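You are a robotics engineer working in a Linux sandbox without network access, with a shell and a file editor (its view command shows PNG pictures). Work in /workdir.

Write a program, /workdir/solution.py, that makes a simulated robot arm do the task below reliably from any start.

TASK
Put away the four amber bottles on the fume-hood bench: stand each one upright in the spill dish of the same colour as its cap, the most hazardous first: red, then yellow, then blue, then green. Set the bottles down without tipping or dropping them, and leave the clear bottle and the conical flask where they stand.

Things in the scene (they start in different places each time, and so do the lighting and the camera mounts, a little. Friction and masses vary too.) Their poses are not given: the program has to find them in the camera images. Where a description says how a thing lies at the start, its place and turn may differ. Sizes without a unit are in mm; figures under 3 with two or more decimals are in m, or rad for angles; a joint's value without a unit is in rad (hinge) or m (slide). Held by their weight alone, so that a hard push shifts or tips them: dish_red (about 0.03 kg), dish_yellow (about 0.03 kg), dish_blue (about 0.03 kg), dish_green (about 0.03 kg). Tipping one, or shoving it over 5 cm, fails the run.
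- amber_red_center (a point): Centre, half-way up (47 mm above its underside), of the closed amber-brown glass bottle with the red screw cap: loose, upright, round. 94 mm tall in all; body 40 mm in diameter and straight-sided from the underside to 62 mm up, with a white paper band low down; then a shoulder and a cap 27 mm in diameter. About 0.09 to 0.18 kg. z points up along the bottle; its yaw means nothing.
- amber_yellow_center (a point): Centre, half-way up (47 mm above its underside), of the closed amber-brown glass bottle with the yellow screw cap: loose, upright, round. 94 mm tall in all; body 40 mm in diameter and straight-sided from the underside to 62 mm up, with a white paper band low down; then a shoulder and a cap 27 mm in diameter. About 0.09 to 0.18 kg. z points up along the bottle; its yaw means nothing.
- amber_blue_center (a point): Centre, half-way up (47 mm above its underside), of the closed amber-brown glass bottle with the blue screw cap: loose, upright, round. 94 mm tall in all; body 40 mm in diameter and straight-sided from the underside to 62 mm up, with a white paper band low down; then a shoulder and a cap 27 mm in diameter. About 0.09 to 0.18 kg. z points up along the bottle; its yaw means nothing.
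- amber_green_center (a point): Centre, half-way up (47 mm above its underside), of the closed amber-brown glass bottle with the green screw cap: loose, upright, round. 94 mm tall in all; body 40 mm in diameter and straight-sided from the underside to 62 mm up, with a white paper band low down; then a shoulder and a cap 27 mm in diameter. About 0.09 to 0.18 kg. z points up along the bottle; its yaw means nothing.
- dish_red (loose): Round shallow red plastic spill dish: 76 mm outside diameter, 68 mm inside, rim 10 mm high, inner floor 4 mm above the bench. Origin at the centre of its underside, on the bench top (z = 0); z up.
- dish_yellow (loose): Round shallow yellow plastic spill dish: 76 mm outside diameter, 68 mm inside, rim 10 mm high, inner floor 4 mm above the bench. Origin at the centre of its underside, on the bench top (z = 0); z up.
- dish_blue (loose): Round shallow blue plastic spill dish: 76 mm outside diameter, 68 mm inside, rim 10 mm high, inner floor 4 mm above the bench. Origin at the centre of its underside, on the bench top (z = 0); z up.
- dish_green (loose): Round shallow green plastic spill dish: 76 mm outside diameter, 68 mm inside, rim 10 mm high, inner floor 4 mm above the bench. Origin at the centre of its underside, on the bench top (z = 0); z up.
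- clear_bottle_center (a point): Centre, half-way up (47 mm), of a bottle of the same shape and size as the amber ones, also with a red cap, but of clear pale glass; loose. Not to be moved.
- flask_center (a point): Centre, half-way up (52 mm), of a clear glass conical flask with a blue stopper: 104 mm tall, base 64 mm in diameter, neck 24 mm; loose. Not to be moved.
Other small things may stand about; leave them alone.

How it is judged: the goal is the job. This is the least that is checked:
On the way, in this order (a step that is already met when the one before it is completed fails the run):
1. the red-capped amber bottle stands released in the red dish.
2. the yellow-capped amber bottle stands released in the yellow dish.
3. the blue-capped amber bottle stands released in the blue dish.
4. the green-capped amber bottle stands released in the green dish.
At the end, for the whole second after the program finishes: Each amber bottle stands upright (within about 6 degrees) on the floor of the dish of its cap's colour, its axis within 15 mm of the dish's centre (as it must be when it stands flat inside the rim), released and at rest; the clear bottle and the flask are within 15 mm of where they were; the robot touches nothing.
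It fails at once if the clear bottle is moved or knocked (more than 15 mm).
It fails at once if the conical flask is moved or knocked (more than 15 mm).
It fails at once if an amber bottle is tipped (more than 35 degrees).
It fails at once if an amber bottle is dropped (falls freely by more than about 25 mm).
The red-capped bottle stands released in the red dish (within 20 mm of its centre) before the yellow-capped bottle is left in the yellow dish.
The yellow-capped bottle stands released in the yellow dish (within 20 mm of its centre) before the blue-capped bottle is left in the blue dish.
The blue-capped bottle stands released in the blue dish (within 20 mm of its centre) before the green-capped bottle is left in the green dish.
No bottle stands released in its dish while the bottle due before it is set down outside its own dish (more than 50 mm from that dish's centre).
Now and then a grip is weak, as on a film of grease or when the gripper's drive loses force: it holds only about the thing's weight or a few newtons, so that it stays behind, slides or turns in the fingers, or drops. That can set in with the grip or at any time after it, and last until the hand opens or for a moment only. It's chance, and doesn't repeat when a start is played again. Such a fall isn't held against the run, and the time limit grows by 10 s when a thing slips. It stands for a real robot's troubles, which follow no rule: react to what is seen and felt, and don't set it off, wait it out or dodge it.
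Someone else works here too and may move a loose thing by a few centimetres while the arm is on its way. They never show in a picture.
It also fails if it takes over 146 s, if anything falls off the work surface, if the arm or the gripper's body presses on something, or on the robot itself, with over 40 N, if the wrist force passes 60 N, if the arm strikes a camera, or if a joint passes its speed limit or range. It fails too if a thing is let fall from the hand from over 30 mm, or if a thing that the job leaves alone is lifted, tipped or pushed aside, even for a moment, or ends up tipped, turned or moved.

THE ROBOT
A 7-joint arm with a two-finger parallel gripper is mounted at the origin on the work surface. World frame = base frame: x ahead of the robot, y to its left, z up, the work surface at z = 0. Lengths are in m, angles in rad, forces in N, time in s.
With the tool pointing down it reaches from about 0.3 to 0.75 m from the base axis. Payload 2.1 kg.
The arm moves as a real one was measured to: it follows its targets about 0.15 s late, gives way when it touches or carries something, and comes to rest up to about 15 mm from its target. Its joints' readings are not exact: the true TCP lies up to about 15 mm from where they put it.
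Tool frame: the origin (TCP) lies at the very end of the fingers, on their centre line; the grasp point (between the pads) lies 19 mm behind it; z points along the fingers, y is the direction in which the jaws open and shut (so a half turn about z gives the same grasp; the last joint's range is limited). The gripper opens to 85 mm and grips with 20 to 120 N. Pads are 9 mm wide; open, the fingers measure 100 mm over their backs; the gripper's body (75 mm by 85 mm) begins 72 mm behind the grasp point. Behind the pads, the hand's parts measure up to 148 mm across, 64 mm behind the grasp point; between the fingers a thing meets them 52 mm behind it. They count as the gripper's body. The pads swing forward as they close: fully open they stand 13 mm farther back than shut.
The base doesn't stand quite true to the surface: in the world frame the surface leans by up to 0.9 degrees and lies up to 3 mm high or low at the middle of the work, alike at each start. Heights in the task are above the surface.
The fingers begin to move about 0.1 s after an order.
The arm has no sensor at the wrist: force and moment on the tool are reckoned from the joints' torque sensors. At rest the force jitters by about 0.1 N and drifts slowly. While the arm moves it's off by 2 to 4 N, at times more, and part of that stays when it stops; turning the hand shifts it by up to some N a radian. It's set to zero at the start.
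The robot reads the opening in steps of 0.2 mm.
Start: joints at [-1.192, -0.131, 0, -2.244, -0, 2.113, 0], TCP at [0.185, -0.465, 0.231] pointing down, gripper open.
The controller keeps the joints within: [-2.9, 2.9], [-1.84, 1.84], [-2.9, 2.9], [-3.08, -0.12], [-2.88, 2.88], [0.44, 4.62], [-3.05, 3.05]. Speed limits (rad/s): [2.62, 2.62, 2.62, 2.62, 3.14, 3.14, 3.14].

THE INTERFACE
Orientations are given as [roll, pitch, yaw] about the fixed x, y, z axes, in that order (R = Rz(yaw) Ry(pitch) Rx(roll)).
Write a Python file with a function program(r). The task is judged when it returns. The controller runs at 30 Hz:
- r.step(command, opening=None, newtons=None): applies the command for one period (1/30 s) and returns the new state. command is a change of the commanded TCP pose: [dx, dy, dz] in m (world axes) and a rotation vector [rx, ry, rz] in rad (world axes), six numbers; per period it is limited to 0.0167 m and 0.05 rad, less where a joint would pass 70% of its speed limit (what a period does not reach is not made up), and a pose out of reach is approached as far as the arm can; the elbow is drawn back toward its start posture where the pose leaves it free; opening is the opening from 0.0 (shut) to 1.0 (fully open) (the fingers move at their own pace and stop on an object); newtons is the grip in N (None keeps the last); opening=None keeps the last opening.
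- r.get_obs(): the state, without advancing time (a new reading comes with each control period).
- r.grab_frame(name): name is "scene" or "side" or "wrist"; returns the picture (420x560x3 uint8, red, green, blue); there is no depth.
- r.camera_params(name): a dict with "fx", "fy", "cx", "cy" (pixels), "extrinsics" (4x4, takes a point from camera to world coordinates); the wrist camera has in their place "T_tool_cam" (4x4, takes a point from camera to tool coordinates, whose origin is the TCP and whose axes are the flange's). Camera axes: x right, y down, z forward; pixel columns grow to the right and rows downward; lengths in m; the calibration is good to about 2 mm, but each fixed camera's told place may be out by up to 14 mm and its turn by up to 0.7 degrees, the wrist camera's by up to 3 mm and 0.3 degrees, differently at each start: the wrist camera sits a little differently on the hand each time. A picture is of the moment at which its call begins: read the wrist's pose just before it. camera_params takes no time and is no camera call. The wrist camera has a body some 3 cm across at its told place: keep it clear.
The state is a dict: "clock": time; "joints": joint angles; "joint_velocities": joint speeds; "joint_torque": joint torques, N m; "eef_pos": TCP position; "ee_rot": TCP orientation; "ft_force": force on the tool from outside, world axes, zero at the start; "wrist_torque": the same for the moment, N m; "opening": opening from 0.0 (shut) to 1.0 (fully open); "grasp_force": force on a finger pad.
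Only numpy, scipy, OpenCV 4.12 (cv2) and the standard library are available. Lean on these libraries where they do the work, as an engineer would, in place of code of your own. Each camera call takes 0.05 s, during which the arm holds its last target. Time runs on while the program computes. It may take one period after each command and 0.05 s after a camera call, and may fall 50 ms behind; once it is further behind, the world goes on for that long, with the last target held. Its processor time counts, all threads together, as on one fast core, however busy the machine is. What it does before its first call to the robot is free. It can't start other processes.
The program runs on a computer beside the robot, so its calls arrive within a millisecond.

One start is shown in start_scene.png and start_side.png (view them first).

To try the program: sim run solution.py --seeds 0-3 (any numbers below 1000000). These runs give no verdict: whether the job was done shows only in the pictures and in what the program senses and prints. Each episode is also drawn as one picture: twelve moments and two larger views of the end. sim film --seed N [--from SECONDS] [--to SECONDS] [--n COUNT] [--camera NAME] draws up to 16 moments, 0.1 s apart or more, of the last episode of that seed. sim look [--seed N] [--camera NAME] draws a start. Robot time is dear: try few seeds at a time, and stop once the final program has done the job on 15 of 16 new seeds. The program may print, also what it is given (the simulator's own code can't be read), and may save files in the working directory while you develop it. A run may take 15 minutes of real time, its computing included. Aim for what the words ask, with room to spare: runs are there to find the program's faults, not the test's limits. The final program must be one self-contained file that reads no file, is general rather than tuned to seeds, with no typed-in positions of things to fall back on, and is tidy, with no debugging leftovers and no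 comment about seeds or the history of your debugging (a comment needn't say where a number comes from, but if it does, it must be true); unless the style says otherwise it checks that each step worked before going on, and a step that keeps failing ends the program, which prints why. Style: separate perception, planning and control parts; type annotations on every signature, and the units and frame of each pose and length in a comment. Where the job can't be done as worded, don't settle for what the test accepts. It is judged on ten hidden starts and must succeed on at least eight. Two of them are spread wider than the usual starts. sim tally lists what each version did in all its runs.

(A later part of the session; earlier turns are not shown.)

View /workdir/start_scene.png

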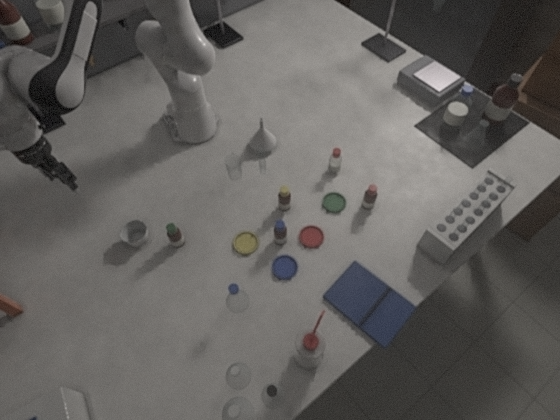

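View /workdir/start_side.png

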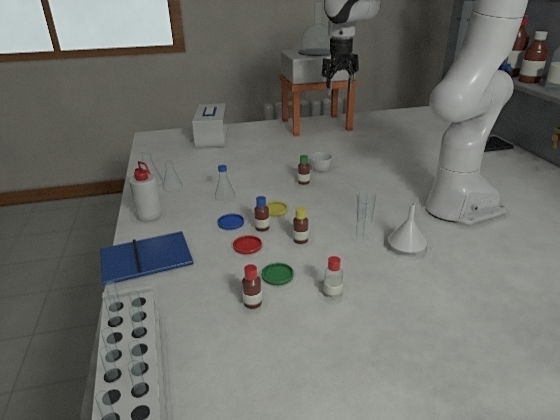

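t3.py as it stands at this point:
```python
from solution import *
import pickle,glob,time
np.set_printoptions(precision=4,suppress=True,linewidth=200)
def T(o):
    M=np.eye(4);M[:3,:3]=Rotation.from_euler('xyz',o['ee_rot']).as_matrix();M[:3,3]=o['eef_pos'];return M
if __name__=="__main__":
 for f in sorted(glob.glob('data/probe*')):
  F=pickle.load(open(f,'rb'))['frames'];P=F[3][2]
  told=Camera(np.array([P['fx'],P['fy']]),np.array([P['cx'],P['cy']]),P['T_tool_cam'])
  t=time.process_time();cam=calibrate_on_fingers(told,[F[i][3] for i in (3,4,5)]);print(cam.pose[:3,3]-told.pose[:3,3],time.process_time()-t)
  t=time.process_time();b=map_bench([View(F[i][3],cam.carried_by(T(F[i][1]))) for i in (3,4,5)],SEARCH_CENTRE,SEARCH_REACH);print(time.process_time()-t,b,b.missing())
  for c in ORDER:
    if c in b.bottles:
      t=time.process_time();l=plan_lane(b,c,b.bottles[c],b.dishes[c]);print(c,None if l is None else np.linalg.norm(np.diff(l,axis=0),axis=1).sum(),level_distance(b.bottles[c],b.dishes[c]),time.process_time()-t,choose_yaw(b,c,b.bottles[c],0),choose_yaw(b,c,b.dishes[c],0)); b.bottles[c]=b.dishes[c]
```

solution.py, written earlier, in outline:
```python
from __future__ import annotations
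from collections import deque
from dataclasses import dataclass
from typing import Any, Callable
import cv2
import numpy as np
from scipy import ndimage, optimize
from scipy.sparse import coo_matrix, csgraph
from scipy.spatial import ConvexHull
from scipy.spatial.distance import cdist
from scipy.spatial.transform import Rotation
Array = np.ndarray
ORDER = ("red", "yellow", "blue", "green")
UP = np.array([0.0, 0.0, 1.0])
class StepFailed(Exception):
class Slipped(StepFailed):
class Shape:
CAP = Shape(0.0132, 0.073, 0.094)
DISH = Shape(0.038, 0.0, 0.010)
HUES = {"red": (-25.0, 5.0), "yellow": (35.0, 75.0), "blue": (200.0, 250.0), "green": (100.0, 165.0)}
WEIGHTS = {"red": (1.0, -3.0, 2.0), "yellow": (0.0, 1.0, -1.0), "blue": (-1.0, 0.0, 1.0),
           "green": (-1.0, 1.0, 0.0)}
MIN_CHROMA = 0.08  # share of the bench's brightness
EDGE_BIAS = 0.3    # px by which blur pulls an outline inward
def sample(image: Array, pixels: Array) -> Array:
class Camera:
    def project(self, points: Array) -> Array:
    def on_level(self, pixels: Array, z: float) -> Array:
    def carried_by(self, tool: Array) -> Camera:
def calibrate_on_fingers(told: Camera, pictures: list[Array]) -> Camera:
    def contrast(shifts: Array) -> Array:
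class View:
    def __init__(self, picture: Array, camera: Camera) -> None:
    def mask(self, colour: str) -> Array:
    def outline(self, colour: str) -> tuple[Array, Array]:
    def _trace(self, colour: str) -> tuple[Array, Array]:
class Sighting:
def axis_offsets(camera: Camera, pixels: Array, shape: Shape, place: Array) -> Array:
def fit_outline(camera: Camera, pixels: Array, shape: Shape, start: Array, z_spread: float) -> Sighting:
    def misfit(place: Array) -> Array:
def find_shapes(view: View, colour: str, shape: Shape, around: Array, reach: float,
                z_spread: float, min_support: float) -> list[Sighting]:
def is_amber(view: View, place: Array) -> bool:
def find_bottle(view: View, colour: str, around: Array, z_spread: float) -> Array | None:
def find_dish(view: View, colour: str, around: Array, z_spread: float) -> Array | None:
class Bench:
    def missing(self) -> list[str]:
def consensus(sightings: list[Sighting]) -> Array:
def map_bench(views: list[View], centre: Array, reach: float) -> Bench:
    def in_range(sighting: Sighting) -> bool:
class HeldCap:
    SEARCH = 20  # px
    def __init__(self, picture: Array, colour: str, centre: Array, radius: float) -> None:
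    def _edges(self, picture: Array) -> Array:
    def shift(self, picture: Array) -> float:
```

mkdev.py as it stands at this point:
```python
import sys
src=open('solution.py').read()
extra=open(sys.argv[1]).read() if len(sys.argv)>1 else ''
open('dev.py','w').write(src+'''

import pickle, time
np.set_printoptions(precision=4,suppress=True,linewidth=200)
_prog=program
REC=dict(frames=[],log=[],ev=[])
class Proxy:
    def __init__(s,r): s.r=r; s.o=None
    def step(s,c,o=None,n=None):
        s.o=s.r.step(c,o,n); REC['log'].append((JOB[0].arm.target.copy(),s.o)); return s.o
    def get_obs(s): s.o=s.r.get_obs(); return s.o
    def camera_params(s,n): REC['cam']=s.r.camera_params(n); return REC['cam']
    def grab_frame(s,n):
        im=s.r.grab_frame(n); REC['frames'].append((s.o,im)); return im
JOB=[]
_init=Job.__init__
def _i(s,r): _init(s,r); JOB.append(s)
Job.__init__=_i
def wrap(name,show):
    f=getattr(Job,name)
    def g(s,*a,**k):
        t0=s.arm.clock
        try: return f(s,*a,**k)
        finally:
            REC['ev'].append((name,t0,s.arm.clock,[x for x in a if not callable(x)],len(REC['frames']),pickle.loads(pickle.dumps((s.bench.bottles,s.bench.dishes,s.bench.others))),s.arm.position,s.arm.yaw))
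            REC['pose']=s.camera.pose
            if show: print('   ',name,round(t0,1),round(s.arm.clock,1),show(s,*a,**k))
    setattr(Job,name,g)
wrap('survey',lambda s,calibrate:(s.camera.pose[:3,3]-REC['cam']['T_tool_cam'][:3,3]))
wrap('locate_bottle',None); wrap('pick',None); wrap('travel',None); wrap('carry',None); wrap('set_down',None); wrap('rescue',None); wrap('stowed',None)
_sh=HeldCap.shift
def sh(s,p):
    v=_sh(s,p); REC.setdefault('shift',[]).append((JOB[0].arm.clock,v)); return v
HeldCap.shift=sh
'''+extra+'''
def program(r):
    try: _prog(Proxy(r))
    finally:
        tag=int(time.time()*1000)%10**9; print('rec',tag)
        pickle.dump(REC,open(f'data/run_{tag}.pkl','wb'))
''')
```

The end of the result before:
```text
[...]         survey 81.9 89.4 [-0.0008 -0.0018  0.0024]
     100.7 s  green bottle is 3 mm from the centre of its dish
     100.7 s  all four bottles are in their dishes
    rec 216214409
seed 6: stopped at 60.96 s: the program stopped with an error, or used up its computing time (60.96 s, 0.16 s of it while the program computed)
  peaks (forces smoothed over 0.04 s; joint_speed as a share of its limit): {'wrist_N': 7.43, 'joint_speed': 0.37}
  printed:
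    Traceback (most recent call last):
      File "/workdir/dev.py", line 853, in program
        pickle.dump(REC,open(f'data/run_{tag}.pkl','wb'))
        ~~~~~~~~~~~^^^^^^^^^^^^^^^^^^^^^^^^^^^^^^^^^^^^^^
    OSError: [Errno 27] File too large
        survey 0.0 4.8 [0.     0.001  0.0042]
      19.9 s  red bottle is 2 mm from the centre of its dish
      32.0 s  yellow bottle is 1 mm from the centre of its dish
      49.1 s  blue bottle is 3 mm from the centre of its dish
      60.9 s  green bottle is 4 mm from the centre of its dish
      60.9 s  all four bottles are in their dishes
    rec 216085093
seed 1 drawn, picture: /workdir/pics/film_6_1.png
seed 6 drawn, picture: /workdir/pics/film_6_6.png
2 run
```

```bash
cd /workdir; ls -la data; rm data/run_*; sim film --seed 1 --from 58.5 --to 66 --n 16 --camera side; sim film --seed 1 --from 71 --to 81 --n 16 --camera wrist
```

View /workdir/pics/film_6_1.png

```text
total 154576
drwxr-xr-x 2 agent agent     4096 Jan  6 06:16 .
drwxr-xr-x 4 agent agent     4096 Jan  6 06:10 ..
-rw-r--r-- 1 agent agent  8016390 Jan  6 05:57 probe_1799215062752.pkl
-rw-r--r-- 1 agent agent  8016390 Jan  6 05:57 probe_1799215063345.pkl
-rw-r--r-- 1 agent agent  8016390 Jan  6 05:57 probe_1799215064313.pkl
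-rw-r--r-- 1 agent agent 67108864 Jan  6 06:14 run_216085093.pkl
-rw-r--r-- 1 agent agent 67108864 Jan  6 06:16 run_216214409.pkl
picture: /workdir/pics/part_0_1.png
picture: /workdir/pics/part_1_1.png
```

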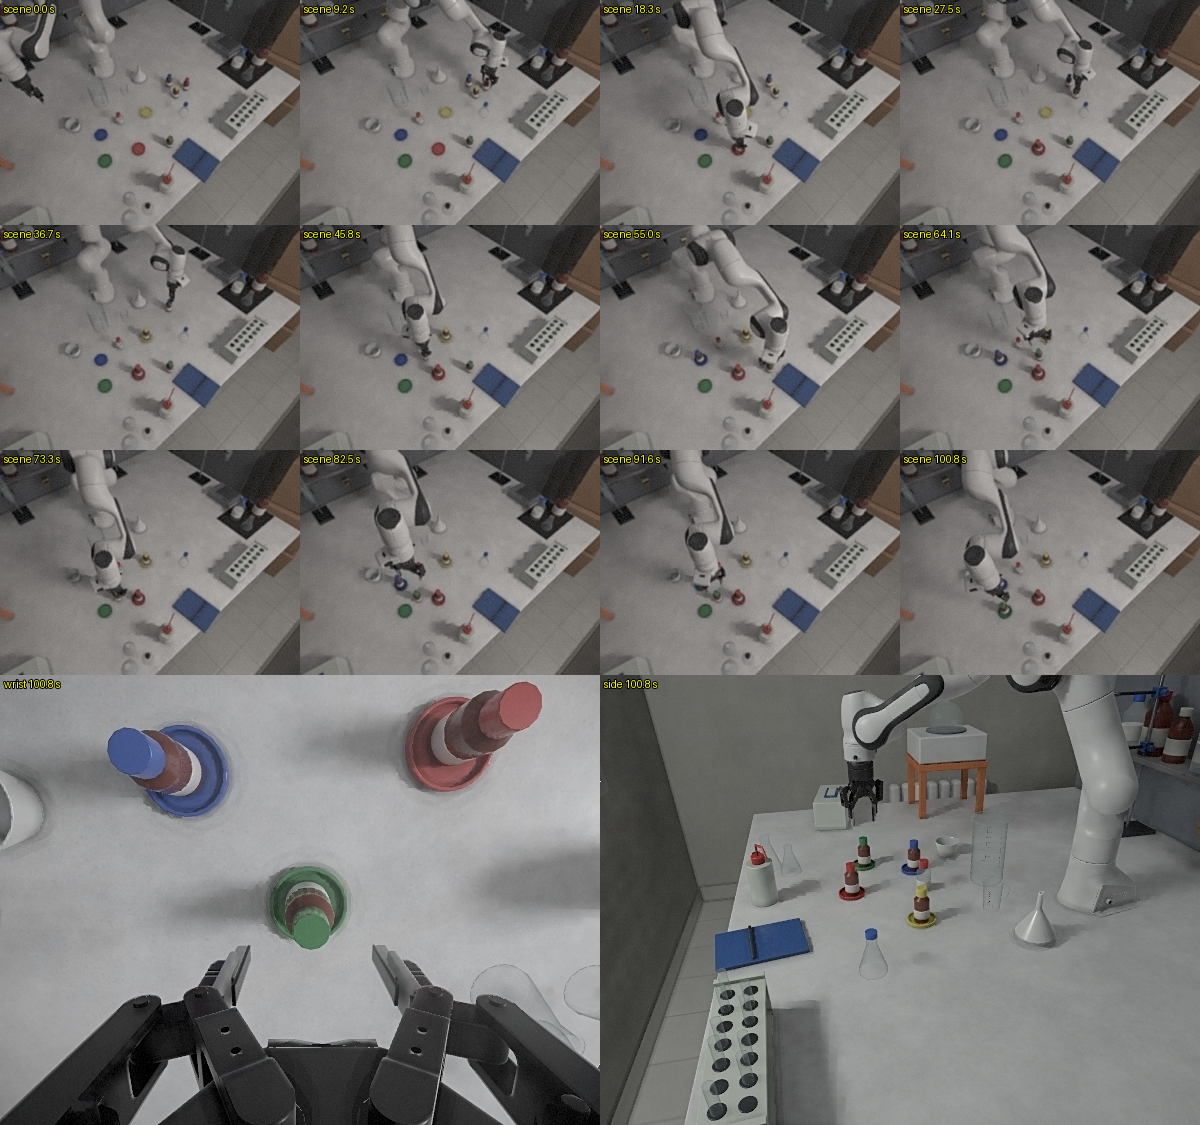

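View /workdir/pics/part_1_1.png

```bash
cd /workdir; sim film --seed 1 --from 60.2 --to 62.6 --n 16 --camera wrist
```

View /workdir/pics/part_2_1.png

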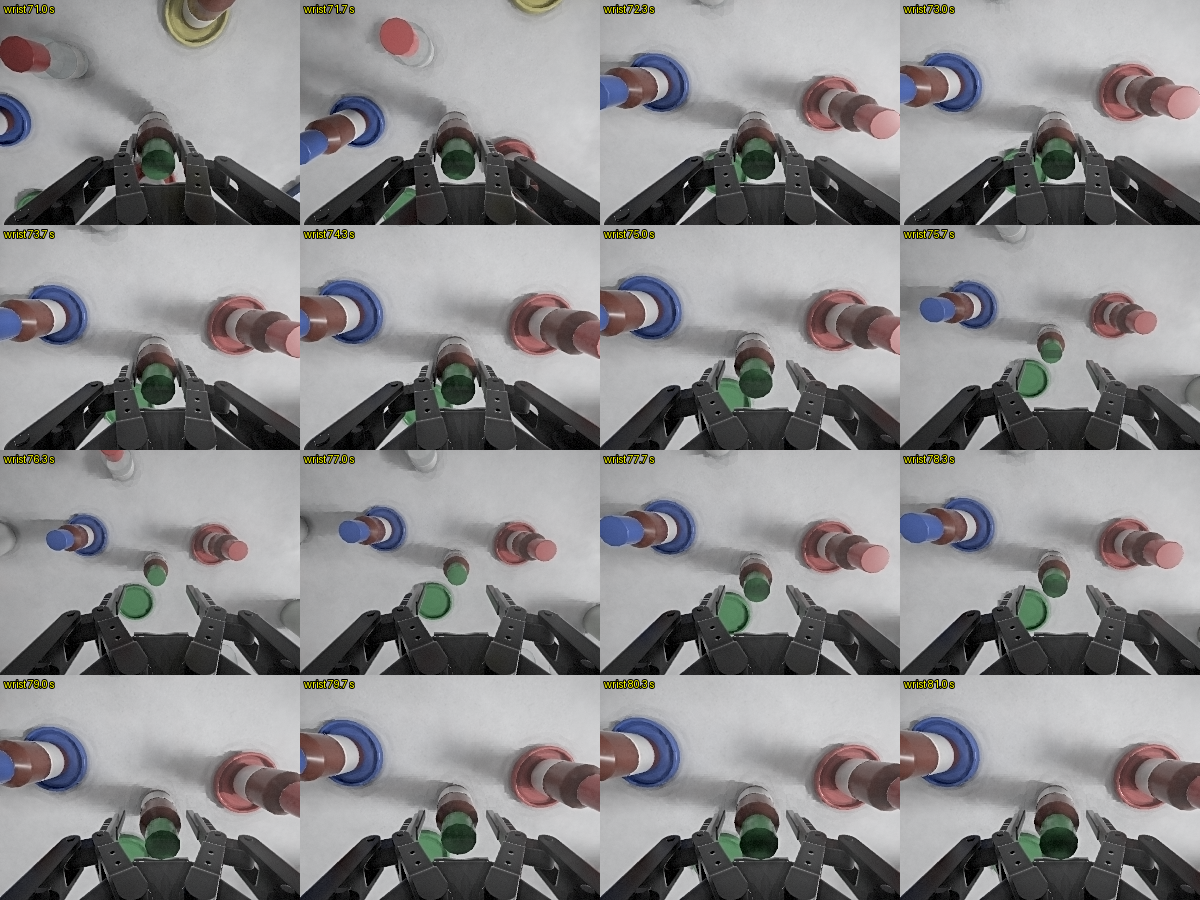

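```text
picture: /workdir/pics/part_2_1.png
```

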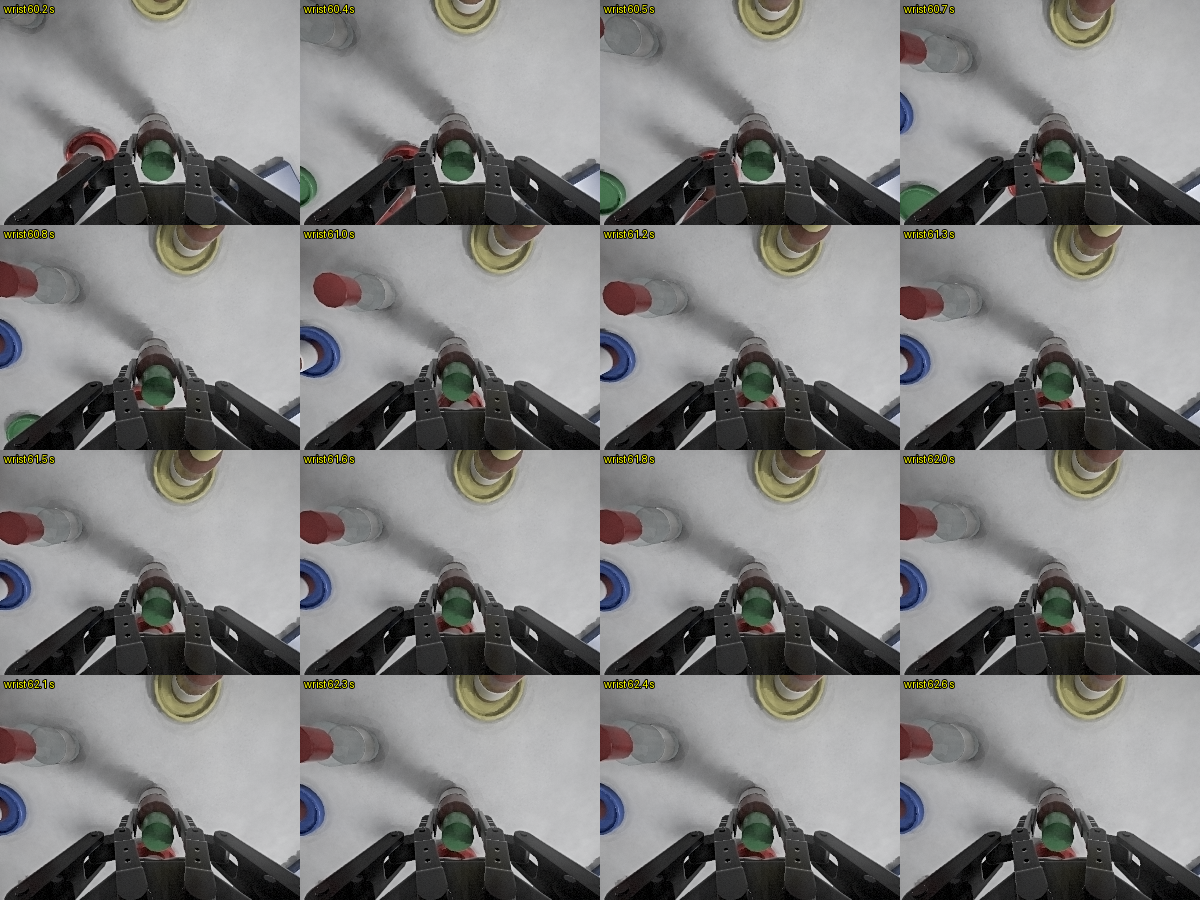

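```bash
cd /workdir; python3 - <<'E'
s=open('mkdev.py').read()
s=s.replace("""        pickle.dump(REC,open(f'data/run_{tag}.pkl','wb'))""","""        fr=REC.pop('frames'); REC['obs']=[o for o,_ in fr]
        pickle.dump(REC,open(f'data/run_{tag}.pkl','wb'))
        for k in range(0,len(fr),80): np.save(f'data/run_{tag}_{k//80:02d}.npy',np.array([im for _,im in fr[k:k+80]]))""")
s=s.replace("wrap('stowed',None)","wrap('stowed',None); wrap('grip_watch',None)")
open('mkdev.py','w').write(s)
E
df -h . | tail -1; python3 mkdev.py; sim run dev.py --seeds 1,2,3
```

```text
/dev/vda        252G  2.2G   79G   3% /
seed 1: ran (88.58 s, 0.36 s of it while the program computed)
  peaks (forces smoothed over 0.04 s; joint_speed as a share of its limit): {'wrist_N': 8.57, 'joint_speed': 0.42}
  printed:
        survey 0.0 4.8 [-0.0008 -0.0018  0.0024]
      21.4 s  red bottle is 4 mm from the centre of its dish
      33.9 s  yellow bottle is 2 mm from the centre of its dish
      50.0 s  blue bottle is 4 mm from the centre of its dish
      62.3 s  green: the cap moved 13 px in the hand; putting it down
      65.9 s  green bottle is 98 mm from the centre of its dish
      69.2 s  green: the green bottle is not where it was
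        survey 70.7 75.5 [-0.0008 -0.0018  0.0024]
      87.1 s  green bottle is 3 mm from the centre of its dish
      87.1 s  all four bottles are in their dishes
    rec 216623129
seed 2: ran (65.18 s, 0.2 s of it while the program computed)
  peaks (forces smoothed over 0.04 s; joint_speed as a share of its limit): {'wrist_N': 7.46, 'joint_speed': 0.43}; upsets: ['amber_red was moved 19 mm at 6.1 s']
  printed:
        survey 0.0 4.8 [-0.0018  0.0006  0.0016]
      17.1 s  red bottle is 3 mm from the centre of its dish
      32.9 s  yellow bottle is 3 mm from the centre of its dish
      49.9 s  blue bottle is 3 mm from the centre of its dish
      63.8 s  green bottle is 4 mm from the centre of its dish
      63.8 s  all four bottles are in their dishes
    rec 216684395
seed 3: ran (72.71 s, 0.21 s of it while the program computed)
  peaks (forces smoothed over 0.04 s; joint_speed as a share of its limit): {'wrist_N': 6.8, 'joint_speed': 0.31}; upsets: ['amber_red was moved 25 mm at 5.7 s']
  printed:
        survey 0.0 4.8 [0.0008 0.0002 0.0036]
      20.6 s  red bottle is 3 mm from the centre of its dish
      34.3 s  yellow bottle is 2 mm from the centre of its dish
      41.1 s  blue: the cap moved 9 px in the hand; putting it down
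      44.6 s  blue bottle is 490 mm from the centre of its dish
      58.0 s  blue bottle is 3 mm from the centre of its dish
      71.3 s  green bottle is 2 mm from the centre of its dish
      71.3 s  all four bottles are in their dishes
    rec 216586555
seed 1 drawn, picture: /workdir/pics/film_9_1.png
seed 2 drawn, picture: /workdir/pics/film_9_2.png
seed 3 drawn, picture: /workdir/pics/film_9_3.png
3 run
```

```bash
cd /workdir; cat > rec.py <<'E'
from t3 import *
import solution as S
def load(tag):
    R=pickle.load(open(f'data/run_{tag}.pkl','rb'))
    R['im']=[im for f in sorted(glob.glob(f'data/run_{tag}_*.npy')) for im in np.load(f,mmap_mode='r')]
    P=R['cam'];R['told']=Camera(np.array([P['fx'],P['fy']]),np.array([P['cx'],P['cy']]),P['T_tool_cam']);R['camera']=Camera(R['told'].focal,R['told'].centre,R['pose'])
    return R
def view(R,i): return View(np.array(R['im'][i]),R['camera'].carried_by(T(R['obs'][i])))
def tags(): return [f[9:-4] for f in sorted(glob.glob('data/run_*.pkl'))]
def tile(a,n,f):
    a=list(a)
    while len(a)%n:a.append(a[0]*0)
    cv2.imwrite(f,np.vstack([np.hstack(a[i:i+n]) for i in range(0,len(a),n)]))
E
cat > t5.py <<'E'
from rec import *
out=[]
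for tag in tags():
  R=load(tag);print(tag)
  for name,t0,t1,a,nf,(b,d,o),pos,yaw in R['ev']:
    if name=='survey': print(name,b,d)
    elif name in('locate_bottle','pick','grip_watch'): print(name,round(t0,1),round(t1,1),a[0],b[a[0]],'tcp-b',pos-b[a[0]],round(yaw,2))
    elif name=='carry': print(name,round(t0,1),round(t1,1),a,d[a[0]],pos-d[a[0]])
    elif name=='set_down': print(name,round(t0,1),round(t1,1),pos-a[0]-a[1]*UP)
    if name=='grip_watch': n0=nf-1
    if name=='carry':
      for i in np.linspace(n0,nf-1,6).astype(int): out.append(np.array(R['im'][i][180:360,205:385,::-1]))
tile(out,12,'m.png')
E
python3 t5.py | cut -c1-400
```

View /workdir/m.png

```text
216586555
survey {'red': array([0.7066, 0.1625, 0.0008]), 'yellow': array([0.5182, 0.0137, 0.0008]), 'blue': array([0.5638, 0.0799, 0.0008]), 'green': array([0.5163, 0.2602, 0.0007])} {'red': array([ 0.4493, -0.1455,  0.0007]), 'yellow': array([ 0.523 , -0.3528,  0.0058]), 'blue': array([ 0.37  , -0.3619,  0.0013]), 'green': array([ 0.4298,  0.138 , -0.0045])}
locate_bottle 7.1 7.1 red [0.6902 0.1952 0.0019] tcp-b [ 0.0243 -0.0344  0.1299] 0.43
locate_bottle 7.9 7.9 red [0.6902 0.1956 0.0021] tcp-b [ 0.0027 -0.0031  0.1305] 0.58
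locate_bottle 9.1 9.1 red [0.6888 0.1958 0.0041] tcp-b [-0.0012 -0.0004  0.0828] 0.58
locate_bottle 10.4 10.4 red [0.6883 0.1967 0.0033] tcp-b [0.0057 0.0006 0.0374] 0.58
locate_bottle 11.5 11.5 red [0.6881 0.1967 0.0036] tcp-b [0.0024 0.0009 0.0338] 0.58
locate_bottle 12.1 12.1 red [0.6881 0.1966 0.0037] tcp-b [0.001  0.0003 0.0358] 0.58
pick 4.8 12.7 red [0.6881 0.1966 0.0037] tcp-b [-0.0004 -0.0002  0.0366] 0.58
grip_watch 12.7 12.7 red [0.6881 0.1966 0.0037] tcp-b [-0.0004 -0.0002  0.0366] 0.58
carry 12.7 17.8 ['red', np.float64(0.03664039023612728)] [ 0.4478 -0.1391  0.0003] [-0.0002 -0.0048  0.0604]
set_down 17.8 19.1 [0.0006 0.     0.0002]
locate_bottle 20.6 20.6 red [ 0.4506 -0.1406  0.0032] tcp-b [-0.0011  0.0032  0.1418] 0.59
locate_bottle 22.0 22.0 yellow [0.5163 0.0213 0.0001] tcp-b [ 0.0019 -0.0106  0.1284] 0.53
locate_bottle 23.3 23.3 yellow [0.5151 0.0217 0.002 ] tcp-b [ 0.0042 -0.0006  0.0819] 0.53
locate_bottle 24.4 24.4 yellow [0.5143 0.0224 0.0017] tcp-b [ 0.0017 -0.0003  0.0346] 0.53
locate_bottle 25.5 25.5 yellow [0.5142 0.0224 0.0019] tcp-b [ 0.0032 -0.0002  0.0353] 0.53
locate_bottle 26.3 26.3 yellow [0.5143 0.0224 0.0019] tcp-b [ 0.001  -0.0007  0.036 ] 0.53
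pick 20.6 26.9 yellow [0.5143 0.0224 0.0019] tcp-b [-0.0005 -0.0016  0.0371] 0.53
grip_watch 26.9 26.9 yellow [0.5143 0.0224 0.0019] tcp-b [-0.0005 -0.0016  0.0371] 0.53
carry 26.9 31.5 ['yellow', np.float64(0.03714872233860266)] [ 0.521  -0.3499 -0.0005] [ 0.0023 -0.0039  0.0627]
set_down 31.5 32.8 [-0.0004  0.0013 -0.0012]
locate_bottle 34.2 34.2 yellow [ 0.5223 -0.3511  0.0017] tcp-b [-0.002   0.0049  0.1424] -0.79
locate_bottle 36.8 36.8 blue [ 0.5617  0.0858 -0.0008] tcp-b [ 0.004  -0.0111  0.1312] -0.76
locate_bottle 38.1 38.1 blue [0.5602 0.087  0.0017] tcp-b [ 0.0043 -0.0006  0.0818] -0.76
locate_bottle 39.2 39.2 blue [0.5591 0.0882 0.0028] tcp-b [ 0.0033 -0.0005  0.0357] -0.76
locate_bottle 40.1 40.1 blue [0.5592 0.0881 0.0025] tcp-b [ 0.0007 -0.      0.0353] -0.76
pick 34.3 40.6 blue [0.5592 0.0881 0.0025] tcp-b [ 0.0005 -0.0002  0.0361] -0.76
grip_watch 40.6 40.6 blue [0.5592 0.0881 0.0025] tcp-b [ 0.0005 -0.0002  0.0361] -0.76
carry 40.6 41.1 ['blue', np.float64(0.036128617309808514)] [ 0.37   -0.3619  0.0013] [0.1933 0.4502 0.0441]
set_down 41.7 43.1 [ 0.0008  0.0002 -0.0084]
locate_bottle 44.6 44.6 blue [0.563  0.0884 0.0006] tcp-b [ 0.0032 -0.0008  0.1417] -0.76
locate_bottle 45.4 45.4 blue [ 0.5633  0.0882 -0.0003] tcp-b [-0.0039 -0.0004  0.1294] -0.74
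locate_bottle 46.7 46.7 blue [0.5619 0.0896 0.0018] tcp-b [ 0.0059 -0.0001  0.0827] -0.74
locate_bottle 47.8 47.8 blue [0.5609 0.0906 0.0026] tcp-b [ 0.002  -0.0003  0.0356] -0.74
locate_bottle 48.8 48.8 blue [0.5609 0.0906 0.0026] tcp-b [0.0009 0.0001 0.0356] -0.74
pick 44.6 49.4 blue [0.5609 0.0906 0.0026] tcp-b [ 0.0007 -0.      0.0365] -0.74
grip_watch 49.4 49.4 blue [0.5609 0.0906 0.0026] tcp-b [ 0.0007 -0.      0.0365] -0.74
carry 49.4 55.1 ['blue', np.float64(0.036540428428371796)] [ 0.3675 -0.3593 -0.0003] [ 0.0018 -0.002   0.0596]
set_down 55.1 56.5 [ 0.      0.0018 -0.0001]
locate_bottle 58.0 58.0 blue [ 0.369  -0.3596  0.002 ] tcp-b [-0.002   0.0048  0.1437] -1.07
locate_bottle 61.1 61.1 green [ 0.5126  0.2645 -0.0007] tcp-b [ 0.0079 -0.0052  0.1296] -0.53
locate_bottle 62.1 62.1 green [0.5113 0.2653 0.0017] tcp-b [-0.001  -0.0015  0.081 ] -0.53
locate_bottle 63.4 63.4 green [0.5101 0.2659 0.003 ] tcp-b [0.0052 0.0014 0.0332] -0.53
locate_bottle 64.5 64.5 green [0.5102 0.2659 0.0031] tcp-b [0.0008 0.0004 0.0358] -0.53
pick 58.0 65.1 green [0.5102 0.2659 0.0031] tcp-b [-0.0005 -0.0006  0.0372] -0.53
grip_watch 65.1 65.1 green [0.5102 0.2659 0.0031] tcp-b [-0.0005 -0.0006  0.0372] -0.53
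carry 65.1 68.5 ['green', np.float64(0.03722932671843952)] [0.4255 0.1413 0.0027] [ 0.0021 -0.0025  0.0546]
set_down 68.5 69.8 [-0.0002 -0.0002 -0.0015]
locate_bottle 71.2 71.2 green [0.427  0.139  0.0047] tcp-b [0.0014 0.0027 0.1403] -1.09
216623129
survey {'red': array([0.495 , 0.3194, 0.    ]), 'yellow': array([0.4974, 0.2219, 0.    ]), 'blue': array([ 0.3983,  0.255 , -0.    ]), 'green': array([ 0.7224, -0.0471, -0.0001])} {'red': array([ 0.6291, -0.1953,  0.0006]), 'yellow': array([ 0.4711, -0.007 ,  0.0029]), 'blue': array([ 0.4211, -0.3043,  0.0012]), 'green': array([ 0.5672, -0.3762, -0.0049])}
locate_bottle 6.8 6.8 red [0.4886 0.3247 0.008 ] tcp-b [ 0.0081 -0.0059  0.1234] 1.47
locate_bottle 8.1 8.1 red [0.4876 0.3253 0.0073] tcp-b [ 0.0041 -0.0001  0.0846] 1.47
locate_bottle 9.1 9.1 red [0.4866 0.3258 0.0067] tcp-b [0.0022 0.0005 0.0349] 1.47
locate_bottle 10.2 10.2 red [0.4866 0.3261 0.0064] tcp-b [0.0026 0.0016 0.0355] 1.47
locate_bottle 10.8 10.8 red [0.4866 0.326  0.0066] tcp-b [0.0009 0.0007 0.0356] 1.47
pick 4.8 11.3 red [0.4866 0.326  0.0066] tcp-b [0.0002 0.0002 0.0365] 1.47
grip_watch 11.3 11.3 red [0.4866 0.326  0.0066] tcp-b [0.0002 0.0002 0.0365] 1.47
carry 11.3 18.6 ['red', np.float64(0.03649642119854591)] [ 0.6248 -0.186   0.0001] [0.0047 0.0009 0.0548]
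set_down 18.6 19.9 [-0.0029  0.0012  0.0004]
locate_bottle 21.4 21.4 red [ 0.6226 -0.1859  0.0055] tcp-b [0.0002 0.0026 0.1381] 1.41
locate_bottle 23.9 23.9 yellow [0.4921 0.228  0.0048] tcp-b [ 0.0066 -0.0135  0.1249] 0.82
locate_bottle 25.2 25.2 yellow [0.491  0.2282 0.0058] tcp-b [0.0037 0.0011 0.0834] 0.82
locate_bottle 26.6 26.6 yellow [0.4901 0.2286 0.0056] tcp-b [0.0042 0.0016 0.0371] 0.82
locate_bottle 27.2 27.2 yellow [0.4901 0.2286 0.0057] tcp-b [0.001  0.0003 0.0357] 0.82
pick 21.4 27.8 yellow [0.4901 0.2286 0.0057] tcp-b [ 0.0006 -0.0005  0.0357] 0.82
grip_watch 27.8 27.8 yellow [0.4901 0.2286 0.0057] tcp-b [ 0.0006 -0.0005  0.0357] 0.82
carry 27.8 31.1 ['yellow', np.float64(0.03573773776223327)] [ 0.4677 -0.0002  0.0025] [ 0.0025 -0.0065  0.0578]
set_down 31.1 32.5 [-0.0011  0.0007  0.0006]
locate_bottle 33.9 33.9 yellow [ 0.4686 -0.0001  0.0074] tcp-b [-0.0015  0.0016  0.1382] 0.79
locate_bottle 36.0 36.0 blue [0.3937 0.2621 0.0041] tcp-b [ 0.0058 -0.0107  0.1254] 0.87
locate_bottle 37.2 37.2 blue [0.3924 0.2617 0.0059] tcp-b [0.0045 0.003  0.0817] 0.87
locate_bottle 38.6 38.6 blue [0.3914 0.2619 0.0063] tcp-b [0.0045 0.002  0.0361] 0.87
locate_bottle 39.7 39.7 blue [0.3914 0.2619 0.0063] tcp-b [ 0.0009 -0.0005  0.0346] 0.87
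pick 33.9 40.2 blue [0.3914 0.2619 0.0063] tcp-b [ 0.0009 -0.0014  0.035 ] 0.87
grip_watch 40.2 40.2 blue [0.3914 0.2619 0.0063] tcp-b [ 0.0009 -0.0014  0.035 ] 0.87
carry 40.2 47.2 ['blue', np.float64(0.034961145153452854)] [ 0.4162 -0.3    -0.0004] [ 0.0053 -0.0043  0.0562]
set_down 47.2 48.5 [-0.0016  0.0014  0.0011]
locate_bottle 49.9 49.9 blue [ 0.4134 -0.3022  0.0039] tcp-b [0.0021 0.0062 0.1418] -2.43
locate_bottle 53.2 53.2 green [ 0.7175 -0.0419 -0.0045] tcp-b [ 0.0091 -0.0072  0.1348] -0.27
locate_bottle 54.6 54.6 green [ 0.7163 -0.041  -0.0009] tcp-b [-0.0019 -0.0008  0.0818] -0.27
locate_bottle 55.9 55.9 green [ 0.7152 -0.0401  0.    ] tcp-b [ 0.0073 -0.0011  0.0355] -0.27
locate_bottle 57.0 57.0 green [ 0.7151 -0.0402  0.0002] tcp-b [0.0041 0.     0.0342] -0.27
locate_bottle 57.6 57.6 green [ 0.7153 -0.0402  0.0002] tcp-b [-0.0007  0.      0.0363] -0.27
pick 50.0 58.1 green [ 0.7153 -0.0402  0.0002] tcp-b [-0.0034  0.0002  0.0373] -0.27
grip_watch 58.1 58.1 green [ 0.7153 -0.0402  0.0002] tcp-b [-0.0034  0.0002  0.0373] -0.27
carry 58.1 62.3 ['green', np.float64(0.037280941467498024)] [ 0.5672 -0.3762 -0.0049] [-0.0118  0.1052  0.0611]
set_down 62.8 64.3 [-0.0027  0.0012 -0.0016]
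locate_bottle 65.8 65.8 green [ 0.5559 -0.2759 -0.0065] tcp-b [-0.0033  0.0083  0.15  ] -1.01
locate_bottle 66.8 66.8 green [ 0.5559 -0.2753 -0.0065] tcp-b [-0.0039 -0.0005  0.1301] -0.96
locate_bottle 68.1 68.1 green [ 0.5553 -0.274  -0.0047] tcp-b [ 0.0042 -0.0035  0.0829] -0.96
locate_bottle 69.2 69.2 green [ 0.5553 -0.274  -0.0047] tcp-b [ 0.0006 -0.0013  0.0362] -0.96
pick 65.9 69.2 green [ 0.5553 -0.274  -0.0047] tcp-b [ 0.0006 -0.0013  0.0362] -0.96
survey {'red': array([ 0.626 , -0.1923,  0.0045]), 'yellow': array([ 0.4711, -0.0062,  0.0046]), 'blue': array([ 0.4182, -0.3033,  0.0045]), 'green': array([ 0.5542, -0.2779,  0.0045])} {'red': array([ 0.6274, -0.195 ,  0.0066]), 'yellow': array([ 0.4712, -0.0071,  0.0081]), 'blue': array([ 0.4214, -0.3035,  0.0063]), 'green': array([ 0.567 , -0.3749, -0.0027])}
locate_bottle 78.3 78.3 green [ 0.5573 -0.2725 -0.0064] tcp-b [ 0.0007 -0.0055  0.1418] -0.06
locate_bottle 79.7 79.7 green [ 0.5559 -0.2714 -0.003 ] tcp-b [ 0.0036 -0.0024  0.0809] -0.06
locate_bottle 80.8 80.8 green [ 0.5555 -0.2705 -0.0015] tcp-b [ 0.0023 -0.0023  0.036 ] -0.06
locate_bottle 81.6 81.6 green [ 0.5555 -0.2706 -0.0016] tcp-b [ 0.0008 -0.0004  0.0354] -0.06
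pick 75.5 82.2 green [ 0.5555 -0.2706 -0.0016] tcp-b [ 0.0009 -0.0003  0.0362] -0.06
grip_watch 82.2 82.2 green [ 0.5555 -0.2706 -0.0016] tcp-b [ 0.0009 -0.0003  0.0362] -0.06
carry 82.2 84.5 ['green', np.float64(0.03617363036761452)] [ 0.5629 -0.3681 -0.002 ] [ 0.0004 -0.0074  0.0566]
set_down 84.5 85.6 [-0.0021  0.0025 -0.0002]
locate_bottle 87.1 87.1 green [ 0.5619 -0.367  -0.0039] tcp-b [-0.0037  0.0052  0.1469] -1.18
216684395
survey {'red': array([ 0.5411, -0.0279, -0.0011]), 'yellow': array([ 0.6148,  0.4058, -0.0011]), 'blue': array([ 0.4397,  0.2788, -0.0011]), 'green': array([ 0.6654,  0.2152, -0.0012])} {'red': array([ 0.5413, -0.1425, -0.0019]), 'yellow': array([ 0.5827, -0.3155,  0.0032]), 'blue': array([ 0.6614, -0.1939, -0.004 ]), 'green': array([ 0.4665, -0.2665, -0.0017])}
locate_bottle 7.0 7.0 red [ 0.5562 -0.0312  0.0003] tcp-b [-0.0151  0.0065  0.1309] -0.05
locate_bottle 7.9 7.9 red [ 0.5561 -0.0312 -0.0002] tcp-b [0.0035 0.0006 0.1285] -0.06
locate_bottle 8.9 8.9 red [ 0.5552 -0.0306  0.0008] tcp-b [ 0.0008 -0.0004  0.081 ] -0.06
locate_bottle 10.0 10.0 red [ 0.5549 -0.0298  0.0005] tcp-b [ 0.0029 -0.001   0.0361] -0.06
locate_bottle 10.9 10.9 red [ 0.5549 -0.0299  0.0006] tcp-b [ 0.001  -0.0002  0.0359] -0.06
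pick 4.8 11.5 red [ 0.5549 -0.0299  0.0006] tcp-b [ 0.0001 -0.0004  0.0359] -0.06
grip_watch 11.5 11.5 red [ 0.5549 -0.0299  0.0006] tcp-b [ 0.0001 -0.0004  0.0359] -0.06
carry 11.5 14.3 ['red', np.float64(0.035945260817128705)] [ 0.54   -0.1373  0.0005] [-0.0062 -0.0043  0.0555]
set_down 14.3 15.6 [ 0.0012 -0.0003 -0.0009]
locate_bottle 17.0 17.0 red [ 0.5431 -0.1388  0.0012] tcp-b [0.0017 0.0042 0.1427] -0.06
locate_bottle 19.9 19.9 yellow [0.6063 0.4053 0.0021] tcp-b [ 0.015  -0.0001  0.1266] -0.12
locate_bottle 20.7 20.7 yellow [0.6036 0.4054 0.0069] tcp-b [ 0.0021 -0.0006  0.0776] -0.12
locate_bottle 21.7 21.7 yellow [0.6028 0.4057 0.0069] tcp-b [ 0.0009 -0.0001  0.0375] -0.12
pick 17.1 22.3 yellow [0.6028 0.4057 0.0069] tcp-b [0.0038 0.0018 0.0402] -0.12
grip_watch 22.3 22.3 yellow [0.6028 0.4057 0.0069] tcp-b [0.0038 0.0018 0.0402] -0.12
carry 22.3 30.1 ['yellow', np.float64(0.04023645674646694)] [ 0.5821 -0.3116  0.0002] [-0.0016 -0.0006  0.0648]
set_down 30.1 31.4 [ 0.0012  0.0012 -0.0009]
locate_bottle 32.9 32.9 yellow [ 0.5819 -0.3105  0.0036] tcp-b [0.0047 0.0012 0.1404] -0.4
locate_bottle 35.5 35.5 blue [0.4348 0.2842 0.0028] tcp-b [ 0.0083 -0.0061  0.1241] 0.77
locate_bottle 36.8 36.8 blue [0.4335 0.2833 0.0057] tcp-b [0.0047 0.0027 0.0811] 0.77
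locate_bottle 38.1 38.1 blue [0.4326 0.2834 0.0063] tcp-b [0.0039 0.0022 0.0364] 0.77
locate_bottle 39.3 39.3 blue [0.4326 0.2834 0.0062] tcp-b [ 0.0007 -0.0014  0.0348] 0.77
locate_bottle 39.6 39.6 blue [0.4326 0.2834 0.0062] tcp-b [ 0.0006 -0.0004  0.0353] 0.77
pick 32.9 40.2 blue [0.4326 0.2834 0.0062] tcp-b [ 0.0007 -0.0005  0.0363] 0.77
grip_watch 40.2 40.2 blue [0.4326 0.2834 0.0062] tcp-b [ 0.0007 -0.0005  0.0363] 0.77
carry 40.2 47.2 ['blue', np.float64(0.036306869255697254)] [ 0.6575 -0.1869 -0.0009] [0.0074 0.0006 0.0559]
set_down 47.2 48.4 [-0.0042  0.0013  0.0013]
locate_bottle 49.9 49.9 blue [ 0.6566 -0.186   0.002 ] tcp-b [-0.0055  0.0026  0.1411] 0.12
locate_bottle 52.3 52.3 green [ 0.661   0.2198 -0.0036] tcp-b [ 0.0061 -0.0091  0.132 ] -0.09
locate_bottle 53.2 53.2 green [ 0.6591  0.2197 -0.0005] tcp-b [0.0026 0.0006 0.0792] -0.09
locate_bottle 54.1 54.1 green [ 0.6588  0.2205 -0.0001] tcp-b [-0.002  -0.0018  0.0345] -0.09
locate_bottle 54.5 54.5 green [0.6583 0.2204 0.0009] tcp-b [ 0.0006 -0.0002  0.0356] -0.09
pick 49.9 55.0 green [0.6583 0.2204 0.0009] tcp-b [0.0029 0.0003 0.0372] -0.09
grip_watch 55.0 55.0 green [0.6583 0.2204 0.0009] tcp-b [0.0029 0.0003 0.0372] -0.09
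carry 55.0 61.0 ['green', np.float64(0.03720219254196818)] [ 0.4667 -0.2617 -0.0012] [ 0.0006 -0.0067  0.0568]
set_down 61.0 62.3 [-0.0019  0.0024 -0.0021]
locate_bottle 63.7 63.7 green [ 0.4657 -0.2603 -0.0023] tcp-b [-0.0019  0.0041  0.1475] -0.12
```

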